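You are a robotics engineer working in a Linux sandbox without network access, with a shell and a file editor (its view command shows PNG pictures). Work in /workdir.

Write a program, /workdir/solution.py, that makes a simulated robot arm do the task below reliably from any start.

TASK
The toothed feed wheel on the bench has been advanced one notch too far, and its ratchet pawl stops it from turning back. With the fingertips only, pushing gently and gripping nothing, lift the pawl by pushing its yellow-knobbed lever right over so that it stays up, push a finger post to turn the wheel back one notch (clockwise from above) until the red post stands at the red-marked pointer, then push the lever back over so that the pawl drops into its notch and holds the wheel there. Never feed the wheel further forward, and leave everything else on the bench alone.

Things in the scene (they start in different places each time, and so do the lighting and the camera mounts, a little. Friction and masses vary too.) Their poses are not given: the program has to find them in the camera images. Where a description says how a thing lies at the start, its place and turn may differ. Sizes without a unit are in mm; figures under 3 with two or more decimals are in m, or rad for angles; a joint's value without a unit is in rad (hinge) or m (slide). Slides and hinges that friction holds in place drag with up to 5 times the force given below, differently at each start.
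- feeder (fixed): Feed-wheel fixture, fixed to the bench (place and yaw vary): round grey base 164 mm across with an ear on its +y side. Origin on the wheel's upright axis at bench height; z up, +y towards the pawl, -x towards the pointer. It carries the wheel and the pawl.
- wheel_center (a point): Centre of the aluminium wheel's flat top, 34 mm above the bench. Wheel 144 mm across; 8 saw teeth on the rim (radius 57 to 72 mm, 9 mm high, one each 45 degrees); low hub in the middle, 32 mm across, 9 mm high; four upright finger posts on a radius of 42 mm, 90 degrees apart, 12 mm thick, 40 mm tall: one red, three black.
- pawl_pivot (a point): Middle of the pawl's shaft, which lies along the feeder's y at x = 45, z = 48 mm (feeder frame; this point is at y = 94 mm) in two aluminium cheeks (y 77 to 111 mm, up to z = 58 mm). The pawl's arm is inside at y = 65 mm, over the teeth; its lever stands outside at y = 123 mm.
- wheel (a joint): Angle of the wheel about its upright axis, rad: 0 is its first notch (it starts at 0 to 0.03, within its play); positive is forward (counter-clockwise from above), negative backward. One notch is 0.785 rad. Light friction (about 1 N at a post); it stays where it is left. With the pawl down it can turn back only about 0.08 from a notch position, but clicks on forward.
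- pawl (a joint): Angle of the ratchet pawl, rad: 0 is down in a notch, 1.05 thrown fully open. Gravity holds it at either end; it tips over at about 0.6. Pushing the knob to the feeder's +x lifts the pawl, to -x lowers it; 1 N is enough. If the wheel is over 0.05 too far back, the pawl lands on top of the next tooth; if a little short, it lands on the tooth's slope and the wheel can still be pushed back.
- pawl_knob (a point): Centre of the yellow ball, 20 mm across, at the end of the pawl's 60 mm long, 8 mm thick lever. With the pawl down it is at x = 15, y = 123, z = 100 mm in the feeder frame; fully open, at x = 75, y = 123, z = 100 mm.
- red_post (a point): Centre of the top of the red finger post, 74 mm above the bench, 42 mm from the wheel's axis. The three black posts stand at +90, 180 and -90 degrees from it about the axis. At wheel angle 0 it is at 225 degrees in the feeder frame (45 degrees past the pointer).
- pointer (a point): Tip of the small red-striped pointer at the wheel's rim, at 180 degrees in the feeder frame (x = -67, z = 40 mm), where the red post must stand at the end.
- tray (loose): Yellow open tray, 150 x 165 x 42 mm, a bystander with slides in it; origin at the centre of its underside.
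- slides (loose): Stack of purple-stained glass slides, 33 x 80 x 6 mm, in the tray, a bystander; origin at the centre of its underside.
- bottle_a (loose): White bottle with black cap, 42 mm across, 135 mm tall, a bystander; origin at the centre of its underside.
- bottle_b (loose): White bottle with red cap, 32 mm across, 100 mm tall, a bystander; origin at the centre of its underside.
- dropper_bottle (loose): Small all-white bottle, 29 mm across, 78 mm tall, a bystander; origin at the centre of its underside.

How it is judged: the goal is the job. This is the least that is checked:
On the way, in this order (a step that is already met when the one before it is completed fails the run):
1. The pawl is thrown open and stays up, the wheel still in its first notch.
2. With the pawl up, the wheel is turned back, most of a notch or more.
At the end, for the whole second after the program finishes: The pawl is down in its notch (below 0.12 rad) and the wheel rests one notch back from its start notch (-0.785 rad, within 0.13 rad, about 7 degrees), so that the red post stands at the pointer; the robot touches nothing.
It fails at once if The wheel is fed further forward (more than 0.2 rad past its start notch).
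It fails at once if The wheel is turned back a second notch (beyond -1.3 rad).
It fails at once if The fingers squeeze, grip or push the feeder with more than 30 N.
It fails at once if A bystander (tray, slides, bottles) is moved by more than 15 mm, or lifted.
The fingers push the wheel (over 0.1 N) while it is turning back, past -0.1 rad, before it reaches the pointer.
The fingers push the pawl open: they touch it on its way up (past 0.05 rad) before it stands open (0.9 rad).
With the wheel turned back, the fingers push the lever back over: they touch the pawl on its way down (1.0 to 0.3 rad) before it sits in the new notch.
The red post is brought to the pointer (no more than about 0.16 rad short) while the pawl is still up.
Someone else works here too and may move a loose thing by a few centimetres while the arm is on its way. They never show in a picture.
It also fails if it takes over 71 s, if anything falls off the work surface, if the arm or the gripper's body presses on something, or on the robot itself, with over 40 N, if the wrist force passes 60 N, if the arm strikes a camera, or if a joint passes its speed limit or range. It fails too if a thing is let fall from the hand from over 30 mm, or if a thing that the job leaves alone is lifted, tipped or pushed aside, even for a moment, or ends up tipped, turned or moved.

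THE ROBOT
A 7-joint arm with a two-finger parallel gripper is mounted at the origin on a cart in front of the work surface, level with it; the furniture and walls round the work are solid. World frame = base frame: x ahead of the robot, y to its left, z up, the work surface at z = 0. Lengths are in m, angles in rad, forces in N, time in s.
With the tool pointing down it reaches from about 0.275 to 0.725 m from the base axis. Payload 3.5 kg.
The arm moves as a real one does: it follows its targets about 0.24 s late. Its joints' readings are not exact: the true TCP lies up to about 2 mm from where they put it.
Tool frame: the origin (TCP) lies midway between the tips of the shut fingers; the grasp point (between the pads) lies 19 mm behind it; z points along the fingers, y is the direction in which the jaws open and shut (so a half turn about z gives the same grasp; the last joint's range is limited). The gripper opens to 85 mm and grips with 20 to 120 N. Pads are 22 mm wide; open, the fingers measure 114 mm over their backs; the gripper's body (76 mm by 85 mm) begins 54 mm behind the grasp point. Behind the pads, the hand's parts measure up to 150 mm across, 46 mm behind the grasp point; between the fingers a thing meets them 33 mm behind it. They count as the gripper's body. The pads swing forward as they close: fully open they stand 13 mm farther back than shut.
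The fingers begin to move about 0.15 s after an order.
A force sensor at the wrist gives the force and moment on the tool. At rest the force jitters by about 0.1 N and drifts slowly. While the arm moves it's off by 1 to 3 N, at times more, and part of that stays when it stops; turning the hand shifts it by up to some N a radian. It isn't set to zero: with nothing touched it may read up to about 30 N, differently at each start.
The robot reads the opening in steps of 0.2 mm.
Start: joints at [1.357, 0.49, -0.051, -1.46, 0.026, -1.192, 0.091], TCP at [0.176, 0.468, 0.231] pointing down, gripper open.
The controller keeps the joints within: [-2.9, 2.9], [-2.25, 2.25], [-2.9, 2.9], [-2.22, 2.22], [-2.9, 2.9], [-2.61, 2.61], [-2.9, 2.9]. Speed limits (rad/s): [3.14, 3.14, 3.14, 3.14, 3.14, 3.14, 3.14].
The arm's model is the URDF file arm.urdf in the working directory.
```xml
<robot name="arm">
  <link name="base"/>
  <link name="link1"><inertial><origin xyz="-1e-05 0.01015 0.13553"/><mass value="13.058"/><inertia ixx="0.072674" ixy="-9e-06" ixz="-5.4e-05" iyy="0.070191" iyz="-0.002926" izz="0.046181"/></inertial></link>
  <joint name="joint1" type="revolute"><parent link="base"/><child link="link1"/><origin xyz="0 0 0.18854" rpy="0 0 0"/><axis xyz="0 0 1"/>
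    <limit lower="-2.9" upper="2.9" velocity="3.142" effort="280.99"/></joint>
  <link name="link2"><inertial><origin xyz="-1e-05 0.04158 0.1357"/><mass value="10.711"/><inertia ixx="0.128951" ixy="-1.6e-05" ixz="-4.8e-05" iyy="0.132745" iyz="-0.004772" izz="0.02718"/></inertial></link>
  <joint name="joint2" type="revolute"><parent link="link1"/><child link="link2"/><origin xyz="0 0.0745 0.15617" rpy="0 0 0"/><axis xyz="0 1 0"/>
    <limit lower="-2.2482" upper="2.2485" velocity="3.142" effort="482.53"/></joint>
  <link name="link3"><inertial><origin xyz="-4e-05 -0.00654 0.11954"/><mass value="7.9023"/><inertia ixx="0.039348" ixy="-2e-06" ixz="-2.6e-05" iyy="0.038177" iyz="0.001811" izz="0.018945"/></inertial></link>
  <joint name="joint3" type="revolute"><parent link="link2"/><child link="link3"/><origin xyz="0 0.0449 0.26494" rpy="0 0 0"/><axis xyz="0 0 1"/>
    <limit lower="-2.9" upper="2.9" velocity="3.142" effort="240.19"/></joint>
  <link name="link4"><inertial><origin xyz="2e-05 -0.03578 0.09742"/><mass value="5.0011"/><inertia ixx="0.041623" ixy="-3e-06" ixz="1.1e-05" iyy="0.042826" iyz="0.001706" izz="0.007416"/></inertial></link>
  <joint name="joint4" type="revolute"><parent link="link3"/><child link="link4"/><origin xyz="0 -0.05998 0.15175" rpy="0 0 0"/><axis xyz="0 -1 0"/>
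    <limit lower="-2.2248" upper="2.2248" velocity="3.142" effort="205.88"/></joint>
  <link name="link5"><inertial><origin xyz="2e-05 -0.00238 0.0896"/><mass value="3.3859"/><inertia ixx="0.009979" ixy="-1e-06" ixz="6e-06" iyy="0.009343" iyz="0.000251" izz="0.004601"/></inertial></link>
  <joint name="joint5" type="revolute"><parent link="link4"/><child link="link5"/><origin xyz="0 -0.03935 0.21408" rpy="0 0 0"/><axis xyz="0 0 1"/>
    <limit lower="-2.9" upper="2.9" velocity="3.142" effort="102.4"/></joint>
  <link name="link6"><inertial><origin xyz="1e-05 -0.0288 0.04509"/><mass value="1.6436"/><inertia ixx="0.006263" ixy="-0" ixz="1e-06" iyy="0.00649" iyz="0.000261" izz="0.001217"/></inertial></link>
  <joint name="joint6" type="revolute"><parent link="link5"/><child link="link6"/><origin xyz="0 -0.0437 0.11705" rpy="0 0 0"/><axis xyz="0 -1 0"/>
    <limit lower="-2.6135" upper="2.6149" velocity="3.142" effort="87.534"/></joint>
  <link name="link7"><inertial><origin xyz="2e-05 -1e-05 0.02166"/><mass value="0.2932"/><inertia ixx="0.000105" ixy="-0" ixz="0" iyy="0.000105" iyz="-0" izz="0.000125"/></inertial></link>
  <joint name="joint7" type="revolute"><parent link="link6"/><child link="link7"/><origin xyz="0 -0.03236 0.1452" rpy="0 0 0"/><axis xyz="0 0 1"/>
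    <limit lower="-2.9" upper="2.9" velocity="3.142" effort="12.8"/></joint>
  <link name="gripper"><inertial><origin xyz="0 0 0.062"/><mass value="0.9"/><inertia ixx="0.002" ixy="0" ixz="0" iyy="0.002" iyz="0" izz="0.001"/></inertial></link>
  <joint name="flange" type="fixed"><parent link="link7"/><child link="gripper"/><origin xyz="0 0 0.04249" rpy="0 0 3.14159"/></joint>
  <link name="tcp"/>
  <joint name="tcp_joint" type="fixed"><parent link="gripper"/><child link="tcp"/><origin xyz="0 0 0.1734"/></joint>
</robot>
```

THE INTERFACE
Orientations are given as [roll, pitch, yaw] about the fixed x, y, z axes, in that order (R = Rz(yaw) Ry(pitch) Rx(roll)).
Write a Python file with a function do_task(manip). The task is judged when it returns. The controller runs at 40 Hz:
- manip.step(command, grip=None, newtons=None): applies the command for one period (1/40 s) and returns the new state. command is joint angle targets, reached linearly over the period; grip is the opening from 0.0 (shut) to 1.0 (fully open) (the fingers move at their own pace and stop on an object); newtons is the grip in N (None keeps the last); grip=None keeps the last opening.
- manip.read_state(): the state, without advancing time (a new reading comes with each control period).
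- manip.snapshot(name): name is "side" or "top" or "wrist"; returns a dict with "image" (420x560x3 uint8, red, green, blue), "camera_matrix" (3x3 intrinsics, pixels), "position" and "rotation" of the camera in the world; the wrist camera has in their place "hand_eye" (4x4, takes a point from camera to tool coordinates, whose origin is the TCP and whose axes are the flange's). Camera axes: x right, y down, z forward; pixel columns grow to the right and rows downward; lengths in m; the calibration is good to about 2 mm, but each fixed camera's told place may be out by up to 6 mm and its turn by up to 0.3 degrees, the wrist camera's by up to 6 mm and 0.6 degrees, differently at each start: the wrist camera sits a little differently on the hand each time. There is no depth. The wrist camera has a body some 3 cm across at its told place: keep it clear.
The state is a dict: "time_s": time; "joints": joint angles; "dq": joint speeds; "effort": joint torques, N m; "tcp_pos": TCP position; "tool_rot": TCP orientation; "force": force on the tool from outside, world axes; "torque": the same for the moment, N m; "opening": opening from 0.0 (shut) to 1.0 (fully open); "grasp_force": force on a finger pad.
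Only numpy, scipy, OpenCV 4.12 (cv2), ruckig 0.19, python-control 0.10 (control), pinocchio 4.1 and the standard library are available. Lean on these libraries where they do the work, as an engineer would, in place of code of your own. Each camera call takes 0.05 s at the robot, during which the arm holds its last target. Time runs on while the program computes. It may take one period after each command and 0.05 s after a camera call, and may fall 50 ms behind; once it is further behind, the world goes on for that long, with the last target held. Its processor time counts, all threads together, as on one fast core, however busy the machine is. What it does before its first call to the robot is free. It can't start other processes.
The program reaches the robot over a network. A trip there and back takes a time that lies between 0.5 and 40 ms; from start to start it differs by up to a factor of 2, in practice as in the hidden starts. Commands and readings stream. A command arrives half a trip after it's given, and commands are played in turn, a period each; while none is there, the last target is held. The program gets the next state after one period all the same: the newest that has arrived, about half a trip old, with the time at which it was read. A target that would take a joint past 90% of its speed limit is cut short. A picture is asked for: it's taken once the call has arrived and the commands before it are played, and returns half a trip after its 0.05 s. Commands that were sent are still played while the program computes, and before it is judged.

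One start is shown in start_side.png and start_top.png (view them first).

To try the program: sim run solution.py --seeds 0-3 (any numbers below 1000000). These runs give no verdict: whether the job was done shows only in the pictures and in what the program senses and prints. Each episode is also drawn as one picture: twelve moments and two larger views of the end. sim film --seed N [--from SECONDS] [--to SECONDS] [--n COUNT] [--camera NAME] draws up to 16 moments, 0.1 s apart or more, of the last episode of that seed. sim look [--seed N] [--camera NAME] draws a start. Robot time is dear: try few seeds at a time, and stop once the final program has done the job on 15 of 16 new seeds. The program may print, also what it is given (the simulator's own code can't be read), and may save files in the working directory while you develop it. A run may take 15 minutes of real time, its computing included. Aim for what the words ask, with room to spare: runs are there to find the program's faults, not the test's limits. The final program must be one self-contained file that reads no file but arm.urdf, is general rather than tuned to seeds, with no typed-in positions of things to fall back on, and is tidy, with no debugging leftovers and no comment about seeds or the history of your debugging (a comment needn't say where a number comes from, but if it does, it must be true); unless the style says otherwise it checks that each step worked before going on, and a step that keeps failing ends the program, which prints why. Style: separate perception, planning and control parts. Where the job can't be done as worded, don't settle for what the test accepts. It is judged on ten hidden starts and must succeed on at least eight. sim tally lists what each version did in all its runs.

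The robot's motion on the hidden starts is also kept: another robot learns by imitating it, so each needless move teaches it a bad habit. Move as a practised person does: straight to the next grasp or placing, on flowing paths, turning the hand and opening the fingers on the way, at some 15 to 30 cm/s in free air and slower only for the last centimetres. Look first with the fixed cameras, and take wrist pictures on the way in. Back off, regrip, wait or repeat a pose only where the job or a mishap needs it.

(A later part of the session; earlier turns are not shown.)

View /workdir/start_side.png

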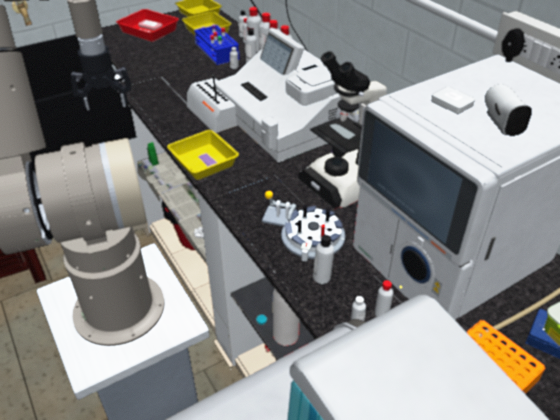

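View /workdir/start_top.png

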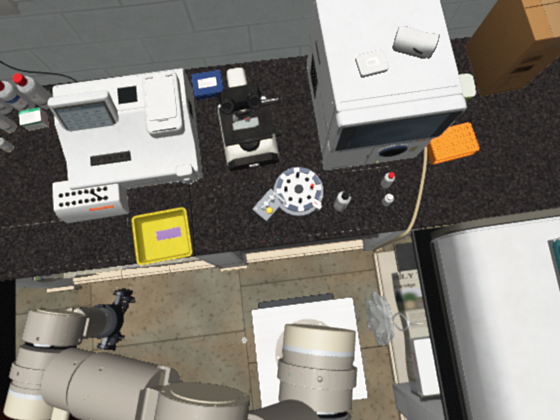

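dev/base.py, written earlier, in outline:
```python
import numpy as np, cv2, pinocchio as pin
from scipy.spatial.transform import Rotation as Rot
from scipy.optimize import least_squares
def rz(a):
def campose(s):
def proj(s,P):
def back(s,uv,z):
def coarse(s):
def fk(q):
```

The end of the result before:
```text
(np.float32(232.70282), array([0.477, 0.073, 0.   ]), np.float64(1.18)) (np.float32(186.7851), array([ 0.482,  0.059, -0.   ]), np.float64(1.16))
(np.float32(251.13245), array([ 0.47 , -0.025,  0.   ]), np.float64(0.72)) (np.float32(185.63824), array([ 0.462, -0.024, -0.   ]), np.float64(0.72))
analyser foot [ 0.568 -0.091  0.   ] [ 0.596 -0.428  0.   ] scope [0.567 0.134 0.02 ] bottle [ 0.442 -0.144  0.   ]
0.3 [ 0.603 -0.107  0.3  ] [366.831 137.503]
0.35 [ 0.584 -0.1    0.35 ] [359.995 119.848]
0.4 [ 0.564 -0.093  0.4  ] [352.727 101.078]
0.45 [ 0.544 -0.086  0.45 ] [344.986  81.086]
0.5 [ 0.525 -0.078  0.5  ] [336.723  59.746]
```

```bash
cd /workdir; sim run dev/run.py --seeds 0-1; python - <<'E'
import glob,pickle,cv2,numpy as np
for i,f in enumerate(sorted(glob.glob('dev/p2_*.pkl'))):
    d=pickle.load(open(f,'rb'))
    ims=[s['image'] for _,s in d['shots']]+[d['top2']['image'],d['side2']['image']]
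    cv2.imwrite(f'dev/m{i}.png',np.vstack([np.hstack(ims[i*3:i*3+3]) for i in range(3)])[...,::-1])
    print(d['shots'][0][1].keys())
E
```

View /workdir/dev/m0.png

View /workdir/dev/m1.png

```text
seed 0: ran (14.52 s)
  peaks (forces smoothed over 0.04 s; joint_speed as a share of its limit): {'wrist_N': 0.92, 'joint_speed': 0.52}
  printed:
    252.01294 [ 4.70441891e-01 -2.49702234e-02  8.32667268e-17] 0.72 [0.18301436 0.0561619  1.37277904] [-2.93367961e+00 -1.02198442e-03 -1.57524275e+00]
seed 1: ran (14.54 s)
  peaks (forces smoothed over 0.04 s; joint_speed as a share of its limit): {'wrist_N': 0.87, 'joint_speed': 0.52}
  printed:
    231.9627 [4.77277461e-01 7.29247977e-02 8.32667268e-17] 1.18 [0.18279059 0.0454713  1.36829528] [-2.95807675 -0.00325621 -1.58979985]
seed 0 drawn, picture: /workdir/pics/film_4_0.png
seed 1 drawn, picture: /workdir/pics/film_4_1.png
2 run
dict_keys(['image', 'camera_matrix', 'hand_eye'])
dict_keys(['image', 'camera_matrix', 'hand_eye'])
```

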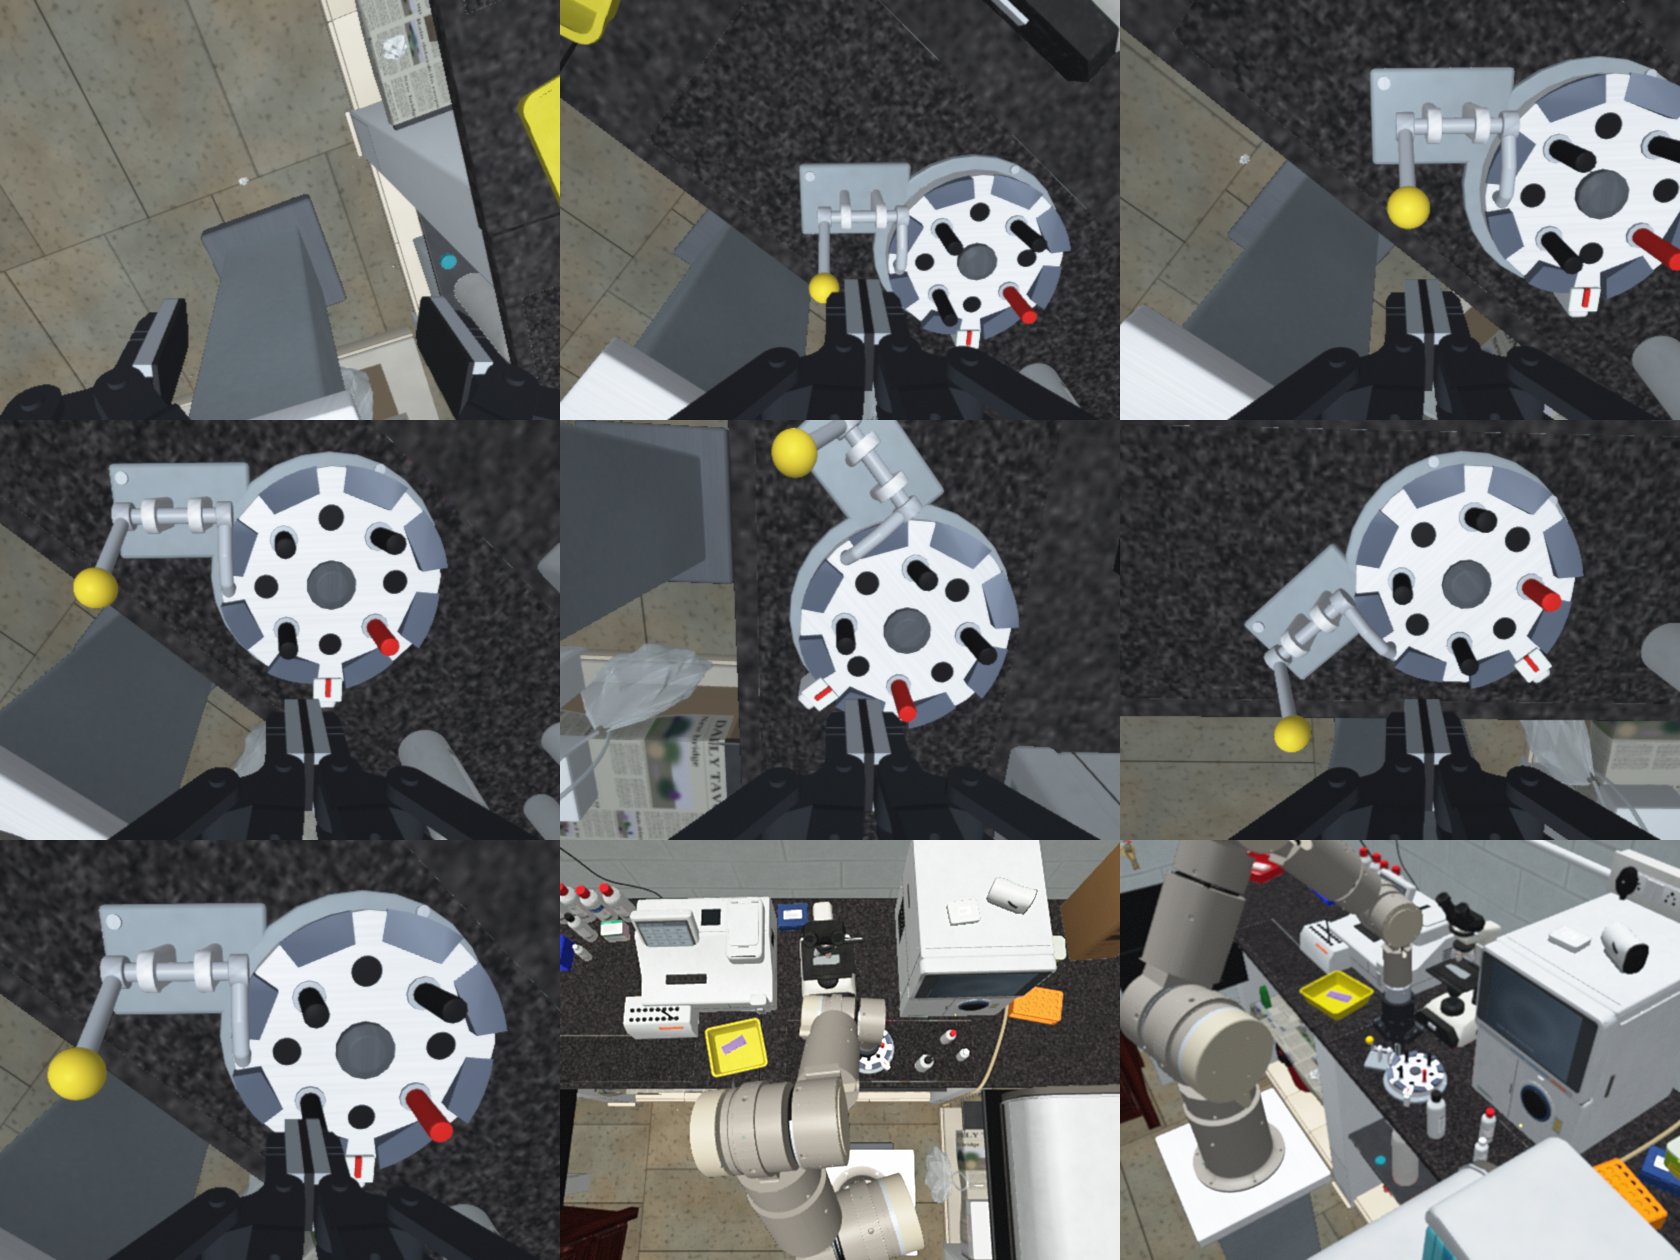

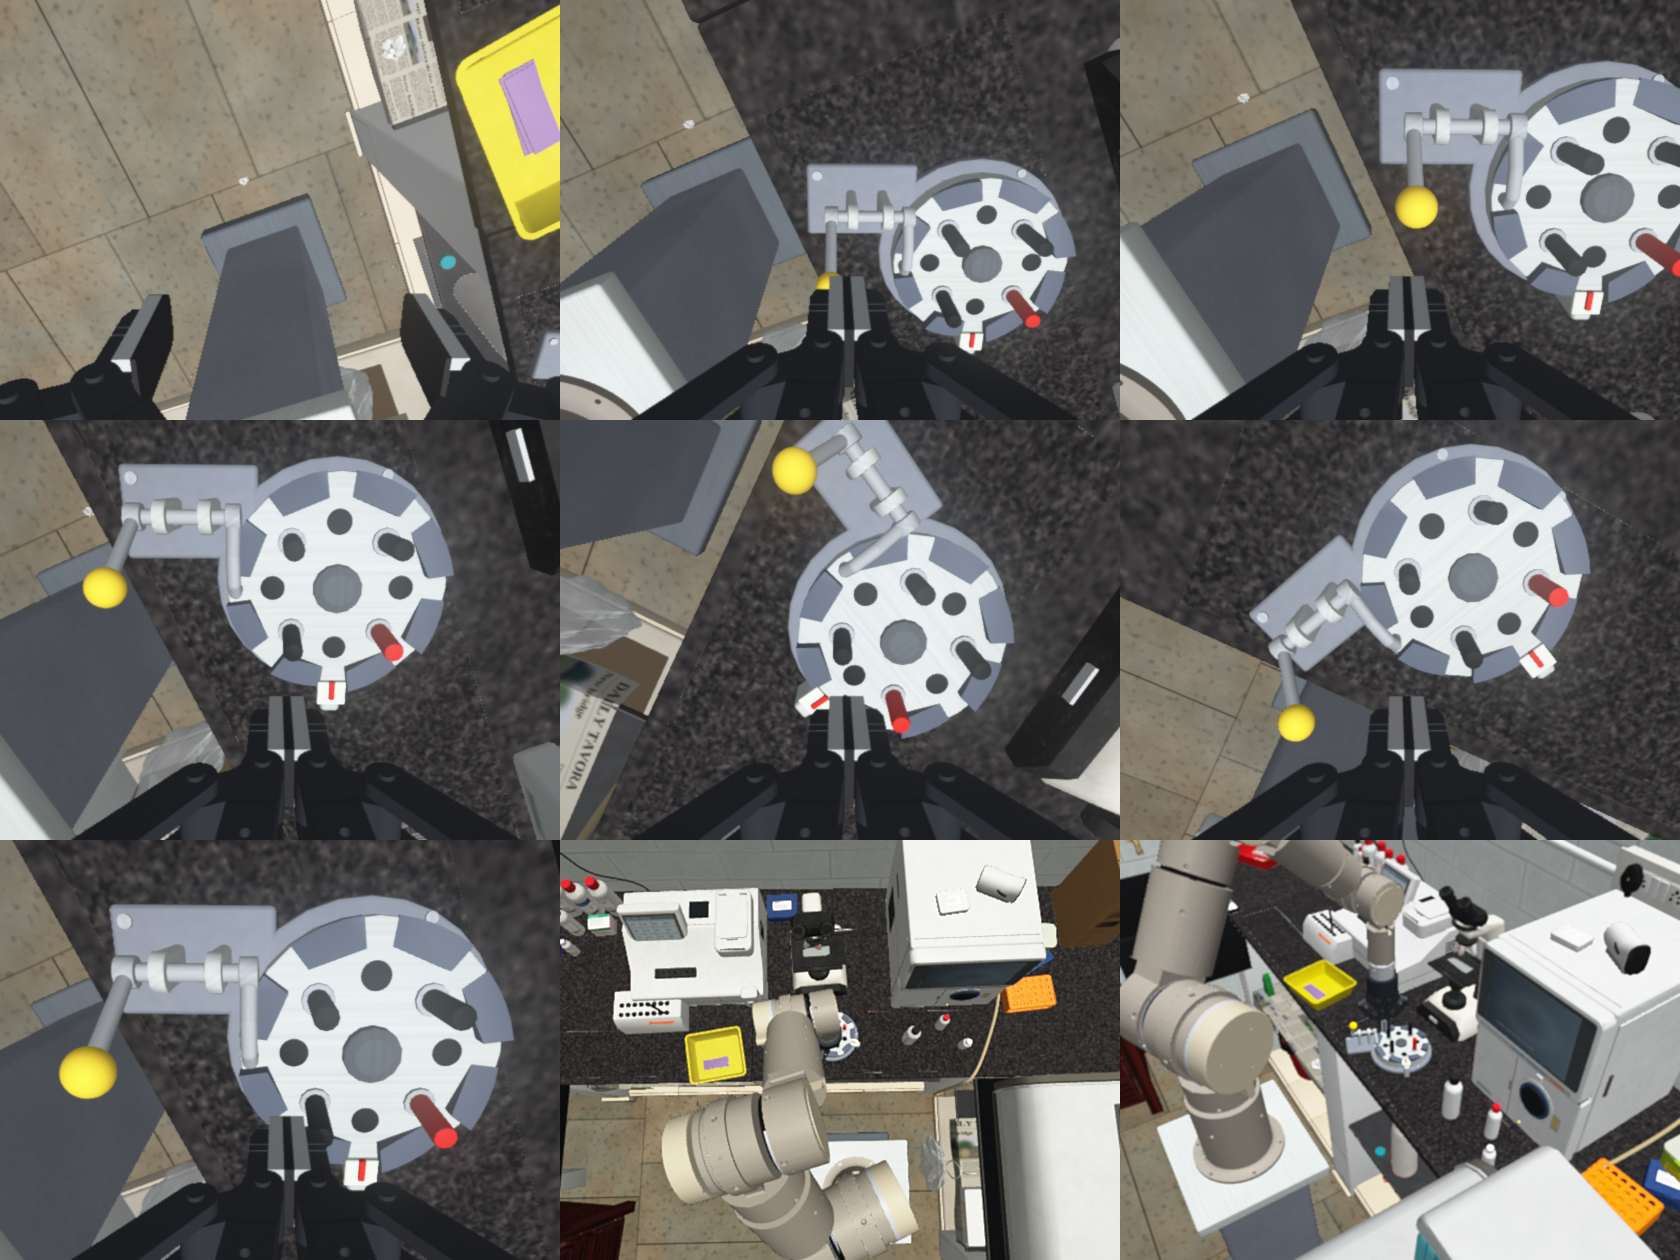

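```bash
cd /workdir; python - <<'E'
import glob,pickle,cv2,numpy as np,sys
sys.path.insert(0,'dev'); from base import *
np.set_printoptions(precision=4,suppress=True,linewidth=150)
rows=[]
for i,f in enumerate(sorted(glob.glob('dev/p2_*.pkl'))):
    d=pickle.load(open(f,'rb'))
    rows.append(np.hstack([cv2.resize((255*(d['shots'][k][1]['image'][260:360,250:350]/255)**.6).astype(np.uint8),None,fx=5,fy=5,interpolation=cv2.INTER_CUBIC) for k in (2,3,6)]))
    Q=np.array([q for q,s in d['log']]); M=np.array([s['joints'] for q,s in d['log']]); t=np.array([s['time_s'] for q,s in d['log']])
    P=np.array([fk(q)[:3,3] for q in Q]); Pm=np.array([s['tcp_pos'] for q,s in d['log']])
    print(np.unique(np.round(np.diff(t),3),return_counts=True))
    print('fk vs tcp',np.abs(np.array([fk(q)[:3,3] for q in M])-Pm).max())
    for k in list(range(120,200,3)): print(k,round(t[k],3),(P[k]-P[125])*1000,(Pm[k]-P[125])*1000,d['log'][k][1]['force'].round(1))
    print([round(s['opening'],2) for q,s in d['log'][:60:4]], d['log'][-1][1]['grasp_force'],d['log'][-1][1]['opening'])
    print('static err',[(Pm[k]-P[k])*1000 for k in range(len(t)-1) if t[k+1]-t[k]>0.05])
cv2.imwrite('dev/m.png',np.vstack(rows)[...,::-1])
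E
```

View /workdir/dev/m.png

```text
(array([0.025, 0.083, 0.092]), array([496,   3,   2]))
fk vs tcp 2.498001805406602e-16
120 3.208 [0. 0. 0.] [-0.1489  0.2278  0.0523] [  3.6   6.1 -10.5]
123 3.283 [0. 0. 0.] [-0.1016  0.149   0.0295] [  3.5   6.2 -10.4]
126 3.358 [0. 0. 0.] [-0.0619  0.0966  0.0214] [  3.5   6.1 -10.4]
129 3.5 [-0.2627 -0.1604 -0.2223] [-0.0267  0.0393  0.0053] [  3.6   6.3 -10.3]
132 3.575 [-1.8531 -1.132  -1.569 ] [-0.0287  0.0144  0.0012] [  3.5   6.2 -10.4]
135 3.65 [-5.4747 -3.3443 -4.6355] [-0.0246  0.0284  0.0067] [  3.5   6.2 -10.4]
138 3.725 [-11.2639  -6.8808  -9.5373] [-0.0999  0.1508 -0.6125] [ 3.6  6.4 -9.8]
141 3.8 [-18.9164 -11.5554 -16.0167] [-2.4213 -1.0558 -3.6171] [ 4.3  6.4 -9.9]
144 3.875 [-27.8127 -16.9899 -23.5493] [-7.0216 -4.2441 -7.4414] [  4.3   6.6 -10. ]
147 3.95 [-37.1447 -22.6905 -31.4507] [-12.7226  -8.0813 -11.8998] [  3.7   6.6 -10.3]
150 4.025 [-46.041  -28.125  -38.9833] [-19.5219 -12.2413 -17.5726] [  3.5   6.9 -10. ]
153 4.1 [-53.6935 -32.7996 -45.4627] [-27.3961 -16.9639 -24.2487] [  3.9   5.8 -10.2]
156 4.175 [-59.4827 -36.3361 -50.3645] [-35.745  -22.0388 -31.2258] [  3.5   5.4 -10.2]
159 4.25 [-63.1044 -38.5484 -53.431 ] [-43.8015 -26.9328 -37.8573] [  3.5   5.5 -10. ]
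162 4.325 [-64.695  -39.5201 -54.7774] [-50.8603 -31.1984 -43.5941] [  2.8   6.  -10.5]
165 4.4 [-64.9574 -39.6804 -55.    ] [-56.4004 -34.4882 -48.0322] [  2.6   6.2 -10.6]
168 4.475 [-64.9574 -39.6804 -55.    ] [-59.9666 -36.6362 -50.9454] [  3.5   6.4 -10.9]
171 4.55 [-64.9574 -39.6804 -55.    ] [-61.8418 -37.8669 -52.5877] [  3.6   6.4 -10.6]
174 4.625 [-64.9574 -39.6804 -55.    ] [-62.8464 -38.5535 -53.5102] [  3.5   6.  -10.4]
177 4.7 [-64.9574 -39.6804 -55.    ] [-63.5161 -38.9894 -54.08  ] [  3.3   6.1 -10.2]
180 4.775 [-64.9574 -39.6804 -55.    ] [-63.9932 -39.2806 -54.435 ] [  3.4   6.  -10.3]
183 4.85 [-64.9574 -39.6804 -55.    ] [-64.3104 -39.4156 -54.6482] [  3.5   6.  -10.4]
186 4.925 [-64.9574 -39.6804 -55.    ] [-64.5209 -39.4417 -54.7797] [  3.5   6.2 -10.4]
189 5.0 [-64.9574 -39.6804 -55.    ] [-64.6631 -39.4984 -54.8603] [  3.5   6.2 -10.4]
192 5.075 [-64.9574 -39.6804 -55.    ] [-64.7566 -39.5475 -54.9057] [  3.5   6.1 -10.5]
195 5.217 [-64.895  -39.7799 -54.9813] [-64.8589 -39.6018 -54.9587] [  3.5   6.1 -10.2]
198 5.292 [-64.0958 -41.056  -54.7415] [-64.8942 -39.6233 -54.9704] [  3.4   6.1 -10.3]
[1.0, 1.0, 0.91, 0.75, 0.57, 0.39, 0.21, 0.02, 0.0, 0.0, 0.0, 0.0, 0.0, 0.0, 0.0] 0.0 0.0
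static err [array([-0.0619,  0.0966,  0.0214]), array([0.175 , 0.1165, 0.084 ]), array([-0.097 ,  0.2222, -0.0138]), array([ 0.0149, -0.0053,  0.0008]), array([-0.0154, -0.0171, -0.0156])]
(array([0.025, 0.083, 0.092]), array([496,   1,   4]))
fk vs tcp 2.7755575615628914e-16
120 3.208 [0. 0. 0.] [-0.0528 -0.1812  0.1142] [ 1.1 -5.8 -2.8]
123 3.283 [0. 0. 0.] [-0.0231 -0.1463  0.0803] [ 1.  -5.7 -2.6]
126 3.358 [0. 0. 0.] [-0.0458  0.0277  0.0233] [ 0.7 -5.6 -2.6]
129 3.5 [-0.1642 -0.2603 -0.2223] [-0.0132 -0.0152  0.0133] [ 0.9 -5.6 -2.6]
132 3.575 [-1.1579 -1.837  -1.569 ] [-0.0024 -0.0332  0.0138] [ 1.  -5.8 -2.5]
135 3.65 [-3.4209 -5.4272 -4.6355] [0.3386 0.0751 0.0109] [ 0.8 -5.8 -2.9]
138 3.725 [ -7.0384 -11.1661  -9.5373] [ 0.8247  0.3353 -0.4406] [ 1.8 -5.2 -2.3]
141 3.8 [-11.8201 -18.7521 -16.0167] [-1.0351 -1.3444 -3.1044] [ 1.8 -5.1 -2.2]
144 3.875 [-17.379  -27.5712 -23.5493] [-4.2275 -5.9987 -7.2603] [ 1.  -5.2 -3.1]
147 3.95 [-23.2102 -36.8222 -31.4507] [ -7.8798 -12.3305 -12.0014] [ 0.4 -5.9 -3.7]
150 4.025 [-28.7692 -45.6413 -38.9833] [-12.1194 -19.4833 -17.6803] [ 0.3 -5.4 -2.7]
153 4.1 [-33.5509 -53.2273 -45.4627] [-16.9777 -27.2793 -24.3168] [ 0.9 -5.6 -2.6]
156 4.175 [-37.1683 -58.9663 -50.3645] [-22.1784 -35.5412 -31.3044] [ 1.2 -6.  -2.4]
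159 4.25 [-39.4313 -62.5565 -53.431 ] [-27.254  -43.5096 -37.9644] [ 1.  -6.7 -3. ]
162 4.325 [-40.4254 -64.1332 -54.7775] [-31.7141 -50.4241 -43.6742] [ 1.  -6.2 -2.8]
165 4.4 [-40.5892 -64.3934 -55.    ] [-35.1255 -55.7696 -47.9476] [ 0.7 -6.  -2.2]
168 4.475 [-40.5892 -64.3934 -55.    ] [-37.291  -59.2968 -50.76  ] [ 0.9 -6.2 -2.7]
171 4.55 [-40.5892 -64.3934 -55.    ] [-38.4397 -61.2854 -52.4057] [ 1.4 -5.9 -2.5]
174 4.625 [-40.5892 -64.3934 -55.    ] [-39.0632 -62.3648 -53.3481] [ 1.3 -6.  -2.5]
177 4.7 [-40.5892 -64.3934 -55.    ] [-39.5028 -63.0316 -53.9153] [ 1.1 -6.1 -2.7]
180 4.775 [-40.5892 -64.3934 -55.    ] [-39.816  -63.4592 -54.2576] [ 1.1 -5.8 -2.4]
183 4.85 [-40.5892 -64.3934 -55.    ] [-40.0378 -63.7414 -54.4742] [ 1.3 -5.7 -2.4]
186 4.925 [-40.5892 -64.3934 -55.    ] [-40.1843 -63.9274 -54.6034] [ 1.1 -5.8 -2.5]
189 5.0 [-40.5892 -64.3934 -55.    ] [-40.2817 -64.0526 -54.6789] [ 1.  -6.  -2.4]
192 5.075 [-40.5892 -64.3934 -55.    ] [-40.3477 -64.1417 -54.7301] [ 1.1 -5.8 -2.4]
195 5.208 [-40.4891 -64.4549 -54.9813] [-40.4182 -64.2343 -54.7766] [ 1.2 -5.8 -2.3]
198 5.283 [-39.2063 -65.2427 -54.7416] [-40.4408 -64.2614 -54.7895] [ 1.1 -5.7 -2.4]
[1.0, 1.0, 0.91, 0.75, 0.57, 0.39, 0.21, 0.02, 0.0, 0.0, 0.0, 0.0, 0.0, 0.0, 0.0] 0.0 0.0
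static err [array([-0.0458,  0.0277,  0.0233]), array([0.2237, 0.2315, 0.2566]), array([-0.1688,  0.1675, -0.0162]), array([ 0.014 , -0.0019, -0.0021]), array([ 0.0018, -0.0088, -0.0104])]
```

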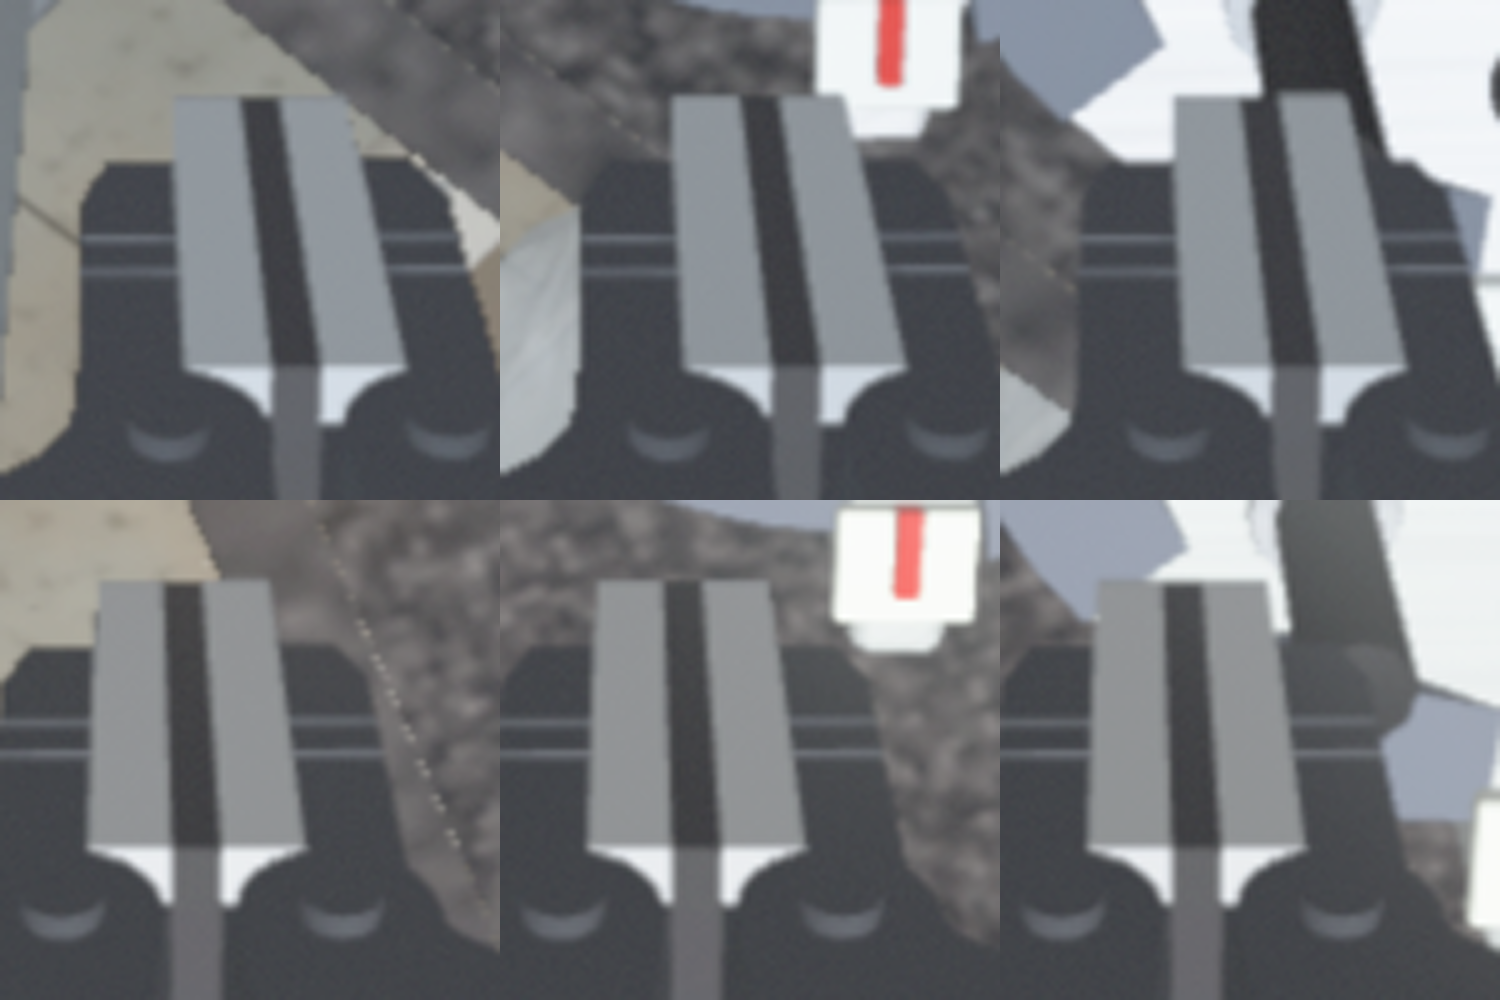

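```bash
cd /workdir; cat > dev/ba.py <<'E'
import glob,pickle,sys
sys.path.insert(0,'dev'); from base import *
np.set_printoptions(precision=3,suppress=True,linewidth=150)
def circle(p):
    A=np.c_[2*p,np.ones(len(p))]; s=np.linalg.lstsq(A,(p**2).sum(1),rcond=None)[0]
    c=s[:2]; d=np.linalg.norm(p-c,axis=1); return c,d.mean(),d.std()
def pix(K,T,P):
    c=(np.atleast_2d(P)-T[:3,3])@T[:3,:3]; u=c@K.T; return u[:,:2]/u[:,2:]
def rays(K,T,uv): return np.c_[uv,np.ones(len(uv))]@np.linalg.inv(K).T@T[:3,:3].T
def discs(mask,K,T,z):
    out=[]
    for c in cv2.findContours(mask.astype(np.uint8),cv2.RETR_LIST,cv2.CHAIN_APPROX_NONE)[0]:
        if not 30<len(c)<300: continue
        d=rays(K,T,c[:,0]); p=T[:3,3]+d*((z-T[2,3])/d[:,2:])
        cc,r,e=circle(p[:,:2])
        if e<.06*r: out.append((np.r_[cc,z],r,e))
    return out
def tip(im,K,H):
    T=H; ys=np.arange(-18,18.01,.25)*1e-3; zs=np.arange(-55,25,.25)*1e-3
    Y,Z=np.meshgrid(ys,zs); u=pix(K,T,np.c_[Y.ravel()*0+.011,Y.ravel(),Z.ravel()]).astype(np.float32).reshape(*Y.shape,2)
    p=cv2.remap(im.astype(np.float32).mean(2),u[...,0],u[...,1],1)
    k=np.arange(-24,25)*.25; ker=np.where(np.abs(k)<=.9,-1,0)/7+np.where((np.abs(k)>=2.5)&(np.abs(k)<=5.5),1,0)/26
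    r=cv2.filter2D(p,-1,ker[None].astype(np.float32))
    band=r[(zs>-.022)&(zs<-.012)].mean(0); j=band.argmax()
    good=np.where(band>.9*band[j])[0]; jj=(good*(band[good]-.9*band[j])).sum()/(band[good]-.9*band[j]).sum()
    col=r[:,int(round(jj))]; i0=np.searchsorted(zs,-.017); i=i0+np.argmax(col[i0:]<band[j]/2)
    z=zs[i-1]+.00025*(col[i-1]-band[j]/2)/(col[i-1]-col[i])
    return pix(K,T,[.011,np.interp(jj,np.arange(len(ys)),ys),z])[0],band[j],p
pp=[]
for f in sorted(glob.glob('dev/p2_*.pkl')):
    d=pickle.load(open(f,'rb')); W=np.eye(4); W[:3,:3]=rz(d['yaw']); W[:3,3]=d['o']
    obs=[];tips=[]
    for st,s in d['shots'][1:]:
        K=s['camera_matrix'];H=s['hand_eye'];Tt=fk(st['joints']);T=np.linalg.inv(W)@Tt@H; im=s['image'].astype(np.int16)
        r,g,b=im[...,0],im[...,1],im[...,2]
        for c,rr,e in discs(g<140,K,T,.034):
            if .005<rr<.01 and np.hypot(*c[:2])<.06:
                k=int(round(np.arctan2(c[1],c[0])/(np.pi/2)))
                if np.linalg.norm(c[:2]-rz(k*np.pi/2)[:2,0]*.04)<.018: obs.append((Tt,'h',k,pix(K,T,c)[0])); print('hole %.1f %.2f'%(rr*1e3,e*1e3),end='; ')
        red=r-np.maximum(g,b)
        for c,rr,e in discs(red>.82*np.percentile(red[red>60],97),K,T,.074):
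            obs.append((Tt,'r',0,pix(K,T,c)[0])); print('red %.1f %.2f'%(rr*1e3,e*1e3),end='; ')
        for c in cv2.findContours(((np.minimum(r,g)-b)>60).astype(np.uint8),cv2.RETR_LIST,cv2.CHAIN_APPROX_NONE)[0]:
            if len(c)<50: continue
            v=rays(K,np.eye(4),c[:,0]); v/=np.linalg.norm(v,axis=1)[:,None]; a=np.linalg.lstsq(v,np.ones(len(v)),rcond=None)[0]; a/=np.linalg.norm(a); an=np.arccos(v@a)
            if an.std()<.04*an.mean(): obs.append((Tt,'k',0,pix(K,np.eye(4),a)[0])); print('knob %.1f %.3f'%(an.mean()*np.linalg.norm(T[:3,3]-[.015,.123,.1])*1e3,an.std()/an.mean()),end='; ')
        t,cn,p=tip(s['image'],K,H); tips.append(t); print('tip',t,cn)
    pp.append(p)
    def mount(x):
        M=np.eye(4); M[:3,:3]=Rot.from_rotvec(x[7:10]).as_matrix()@H[:3,:3]; M[:3,3]=H[:3,3]+x[4:7]; return M
    def res(x):
        W=np.eye(4); W[:3,:3]=rz(x[3]); W[:3,3]=x[:3]; M=mount(x); o=[]; K2=K.copy(); K2[0,0]*=1+x[13];K2[1,1]*=1+x[13]
        for Tt,k,i,u in obs:
            P={'h':rz(x[10]+i*np.pi/2)@[x[11],0,.034+x[12]],'r':rz(x[10]+1.25*np.pi)@[.042,0,.074],'k':[.015,.123,.1]}[k]
            o.append(pix(K2,np.linalg.inv(W)@Tt@M,P)[0]-u)
        return np.r_[np.ravel(o),x[2]/.003,x[13]/.02]
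    x=np.r_[d['o'],d['yaw'],np.zeros(7),.04,0,0]; s_=least_squares(res,x,x_scale=.01); x=s_.x
    print('rms',np.sqrt((s_.fun**2).mean()),'feeder',x[:3]*1e3,x[3],'coarse',d['o']*1e3,'mount',x[4:7]*1e3,np.degrees(x[7:10]),'wheel',x[10],'holeR,dz',x[11:13]*1e3,'f',x[13])
    print('sd',np.sqrt(np.diag(np.linalg.inv(s_.jac.T@s_.jac)))*1e3*.3)
    print(s_.fun.round(1))
    M=mount(x); v=rays(K,M,np.mean(tips,0)[None])[0]; print('tip at z=0',(M[:3,3]-v*M[2,3]/v[2])*1e3)
cv2.imwrite('dev/m.png',cv2.resize(np.hstack(pp)*1.5,None,fx=2,fy=2))
E
python dev/ba.py
python - <<'E'
import glob,pickle,sys
sys.path.insert(0,'dev'); from base import *
from scipy import signal
for f in sorted(glob.glob('dev/p2_*.pkl')):
    d=pickle.load(open(f,'rb'))
    Q=np.array([q for q,s in d['log']]); M=np.array([s['joints'] for q,s in d['log']]); t=np.array([s['time_s'] for q,s in d['log']])
    tt=np.arange(t[0],t[-1],.005)
    for j in (0,1,3,5,6):
        u=np.interp(tt,t,Q[:,j])-Q[0,j]
        def r(p):
            a,b,c,dl,w=p; al=lambda T:np.exp(-.005/T); lp=lambda u,T:signal.lfilter([1-al(T)],[1,-al(T)],u)
            y=lp(u,a); y=(1-w)*lp(y,c)+w*lp(y,b); return (np.interp(t-dl,tt,y)+Q[0,j]-M[:,j])[30:]
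        s=least_squares(r,[.05,.3,.05,.1,.2],bounds=(1e-3,2)); print(j,s.x.round(3),np.abs(s.fun).max().round(4))
    s=d['side'];T=d['top']
E
```

```text
hole 7.3 0.24; hole 7.5 0.23; hole 7.4 0.21; red 4.7 0.23; tip [248.784 274.388] 91.77029
hole 7.6 0.18; hole 7.6 0.19; hole 7.6 0.16; knob 9.6 0.015; tip [301.609 279.05 ] 80.93037
hole 7.5 0.19; hole 7.6 0.19; hole 7.6 0.16; hole 7.6 0.16; red 4.8 0.17; knob 9.6 0.015; tip [301.527 278.234] 78.855415
hole 7.5 0.19; hole 7.6 0.22; hole 7.6 0.17; hole 7.5 0.17; red 4.9 0.20; knob 9.7 0.014; tip [301.613 278.8  ] 86.70391
hole 7.5 0.18; hole 7.5 0.18; hole 7.6 0.16; hole 7.6 0.17; red 4.9 0.17; knob 9.4 0.018; tip [301.557 278.499] 69.22529
hole 7.7 0.16; hole 7.7 0.15; hole 7.7 0.16; hole 7.7 0.14; red 5.0 0.16; knob 9.6 0.011; tip [317.259 256.634] 113.82551
rms 0.17879759608336035 feeder [466.87  -23.261  -0.002] 0.7349800674226126 coarse [470.442 -24.97    0.   ] mount [ 2.284 -4.581  1.77 ] [-0.803 -0.271 -0.104] wheel 0.022828008899939894 holeR,dz [41.855  1.759] f -0.0012607961389133533
sd [0.076 0.075 0.9   1.111 0.315 0.242 1.029 1.009 0.971 0.891 1.34  0.053 0.187 2.749]
[-0.1 -0.   0.1  0.1  0.   0.4 -0.1 -0.1  0.4 -0.   0.1 -0.1  0.4 -0.   0.  -0.1 -0.2 -0.2 -0.3 -0.  -0.2 -0.2 -0.2 -0.3  0.2  0.1  0.1  0.  -0.1
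 -0.  -0.   0.2 -0.1 -0.  -0.1  0.1 -0.   0.3  0.1  0.1 -0.1  0.1 -0.2  0.1  0.   0.2 -0.1  0.1  0.3  0.4  0.4 -0.4 -0.2 -0.1 -0.2  0.1 -0.1 -0.2
 -0.1 -0.2  0.1 -0.2 -0.   0.1 -0.  -0.1]
tip at z=0 [10.811 -2.27   0.   ]
hole 7.4 0.24; hole 7.3 0.25; hole 7.3 0.23; red 4.8 0.25; tip [285.995 275.476] 75.70809
hole 7.5 0.19; hole 7.6 0.15; knob 9.6 0.013; tip [286.051 276.236] 74.98352
hole 7.4 0.20; hole 7.4 0.20; hole 7.4 0.18; hole 7.4 0.18; red 4.8 0.20; knob 9.6 0.013; tip [286.015 275.785] 73.7992
hole 7.5 0.21; hole 7.5 0.23; hole 7.4 0.18; hole 7.4 0.20; red 4.9 0.21; knob 9.7 0.013; tip [329.178 270.036] 80.28577
hole 7.5 0.20; hole 7.4 0.21; hole 7.4 0.15; hole 7.4 0.16; red 4.9 0.19; knob 9.6 0.015; tip [286.035 275.883] 77.9147
hole 7.6 0.21; hole 7.6 0.15; hole 7.6 0.15; hole 7.5 0.15; red 5.0 0.16; knob 9.7 0.011; tip [319.43  255.043] 80.79313
rms 0.17068395771165104 feeder [480.597  66.325   0.001] 1.174852247628732 coarse [477.277  72.925   0.   ] mount [1.516 2.443 1.038] [-0.364 -0.259 -0.04 ] wheel 0.008535812052424721 holeR,dz [41.922  1.357] f -0.0023363290292161888
sd [0.077 0.08  0.9   1.145 0.325 0.251 1.035 1.045 0.982 0.938 1.356 0.053 0.188 2.802]
[-0.1 -0.   0.2  0.2  0.1  0.1 -0.2 -0.   0.2 -0.1  0.3 -0.  -0.2 -0.1 -0.2 -0.1 -0.1 -0.2 -0.2 -0.1 -0.1 -0.2  0.1  0.3 -0.1  0.  -0.2 -0.2 -0.1
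  0.2 -0.2 -0.  -0.1  0.2  0.2  0.2  0.2  0.1  0.   0.1 -0.   0.   0.1  0.1 -0.   0.1  0.1  0.5  0.2 -0.3  0.  -0.2  0.1 -0.3 -0.1  0.1  0.  -0.3
 -0.1 -0.3 -0.   0.1  0.  -0.1]
tip at z=0 [10.972  4.943  0.   ]
0 [0.021 0.174 0.115 0.093 0.231] 0.0021
1 [0.001 0.199 0.001 0.209 0.267] 0.0032
3 [0.007 0.158 0.004 0.155 0.562] 0.0045
5 [0.002 0.146 0.146 0.1   0.153] 0.0028
6 [0.077 0.125 0.125 0.042 0.121] 0.0012
0 [0.019 0.195 0.117 0.095 0.175] 0.0018
1 [0.004 0.165 0.003 0.19  0.388] 0.0042
3 [0.003 0.16  0.001 0.16  0.538] 0.0047
5 [0.112 0.13  0.005 0.09  0.31 ] 0.0022
6 [0.078 0.125 0.125 0.041 0.129] 0.0012
[ WARN:0@0.830] global loadsave.cpp:1063 imwrite_ Unsupported depth image for selected encoder is fallbacked to CV_8U.
```

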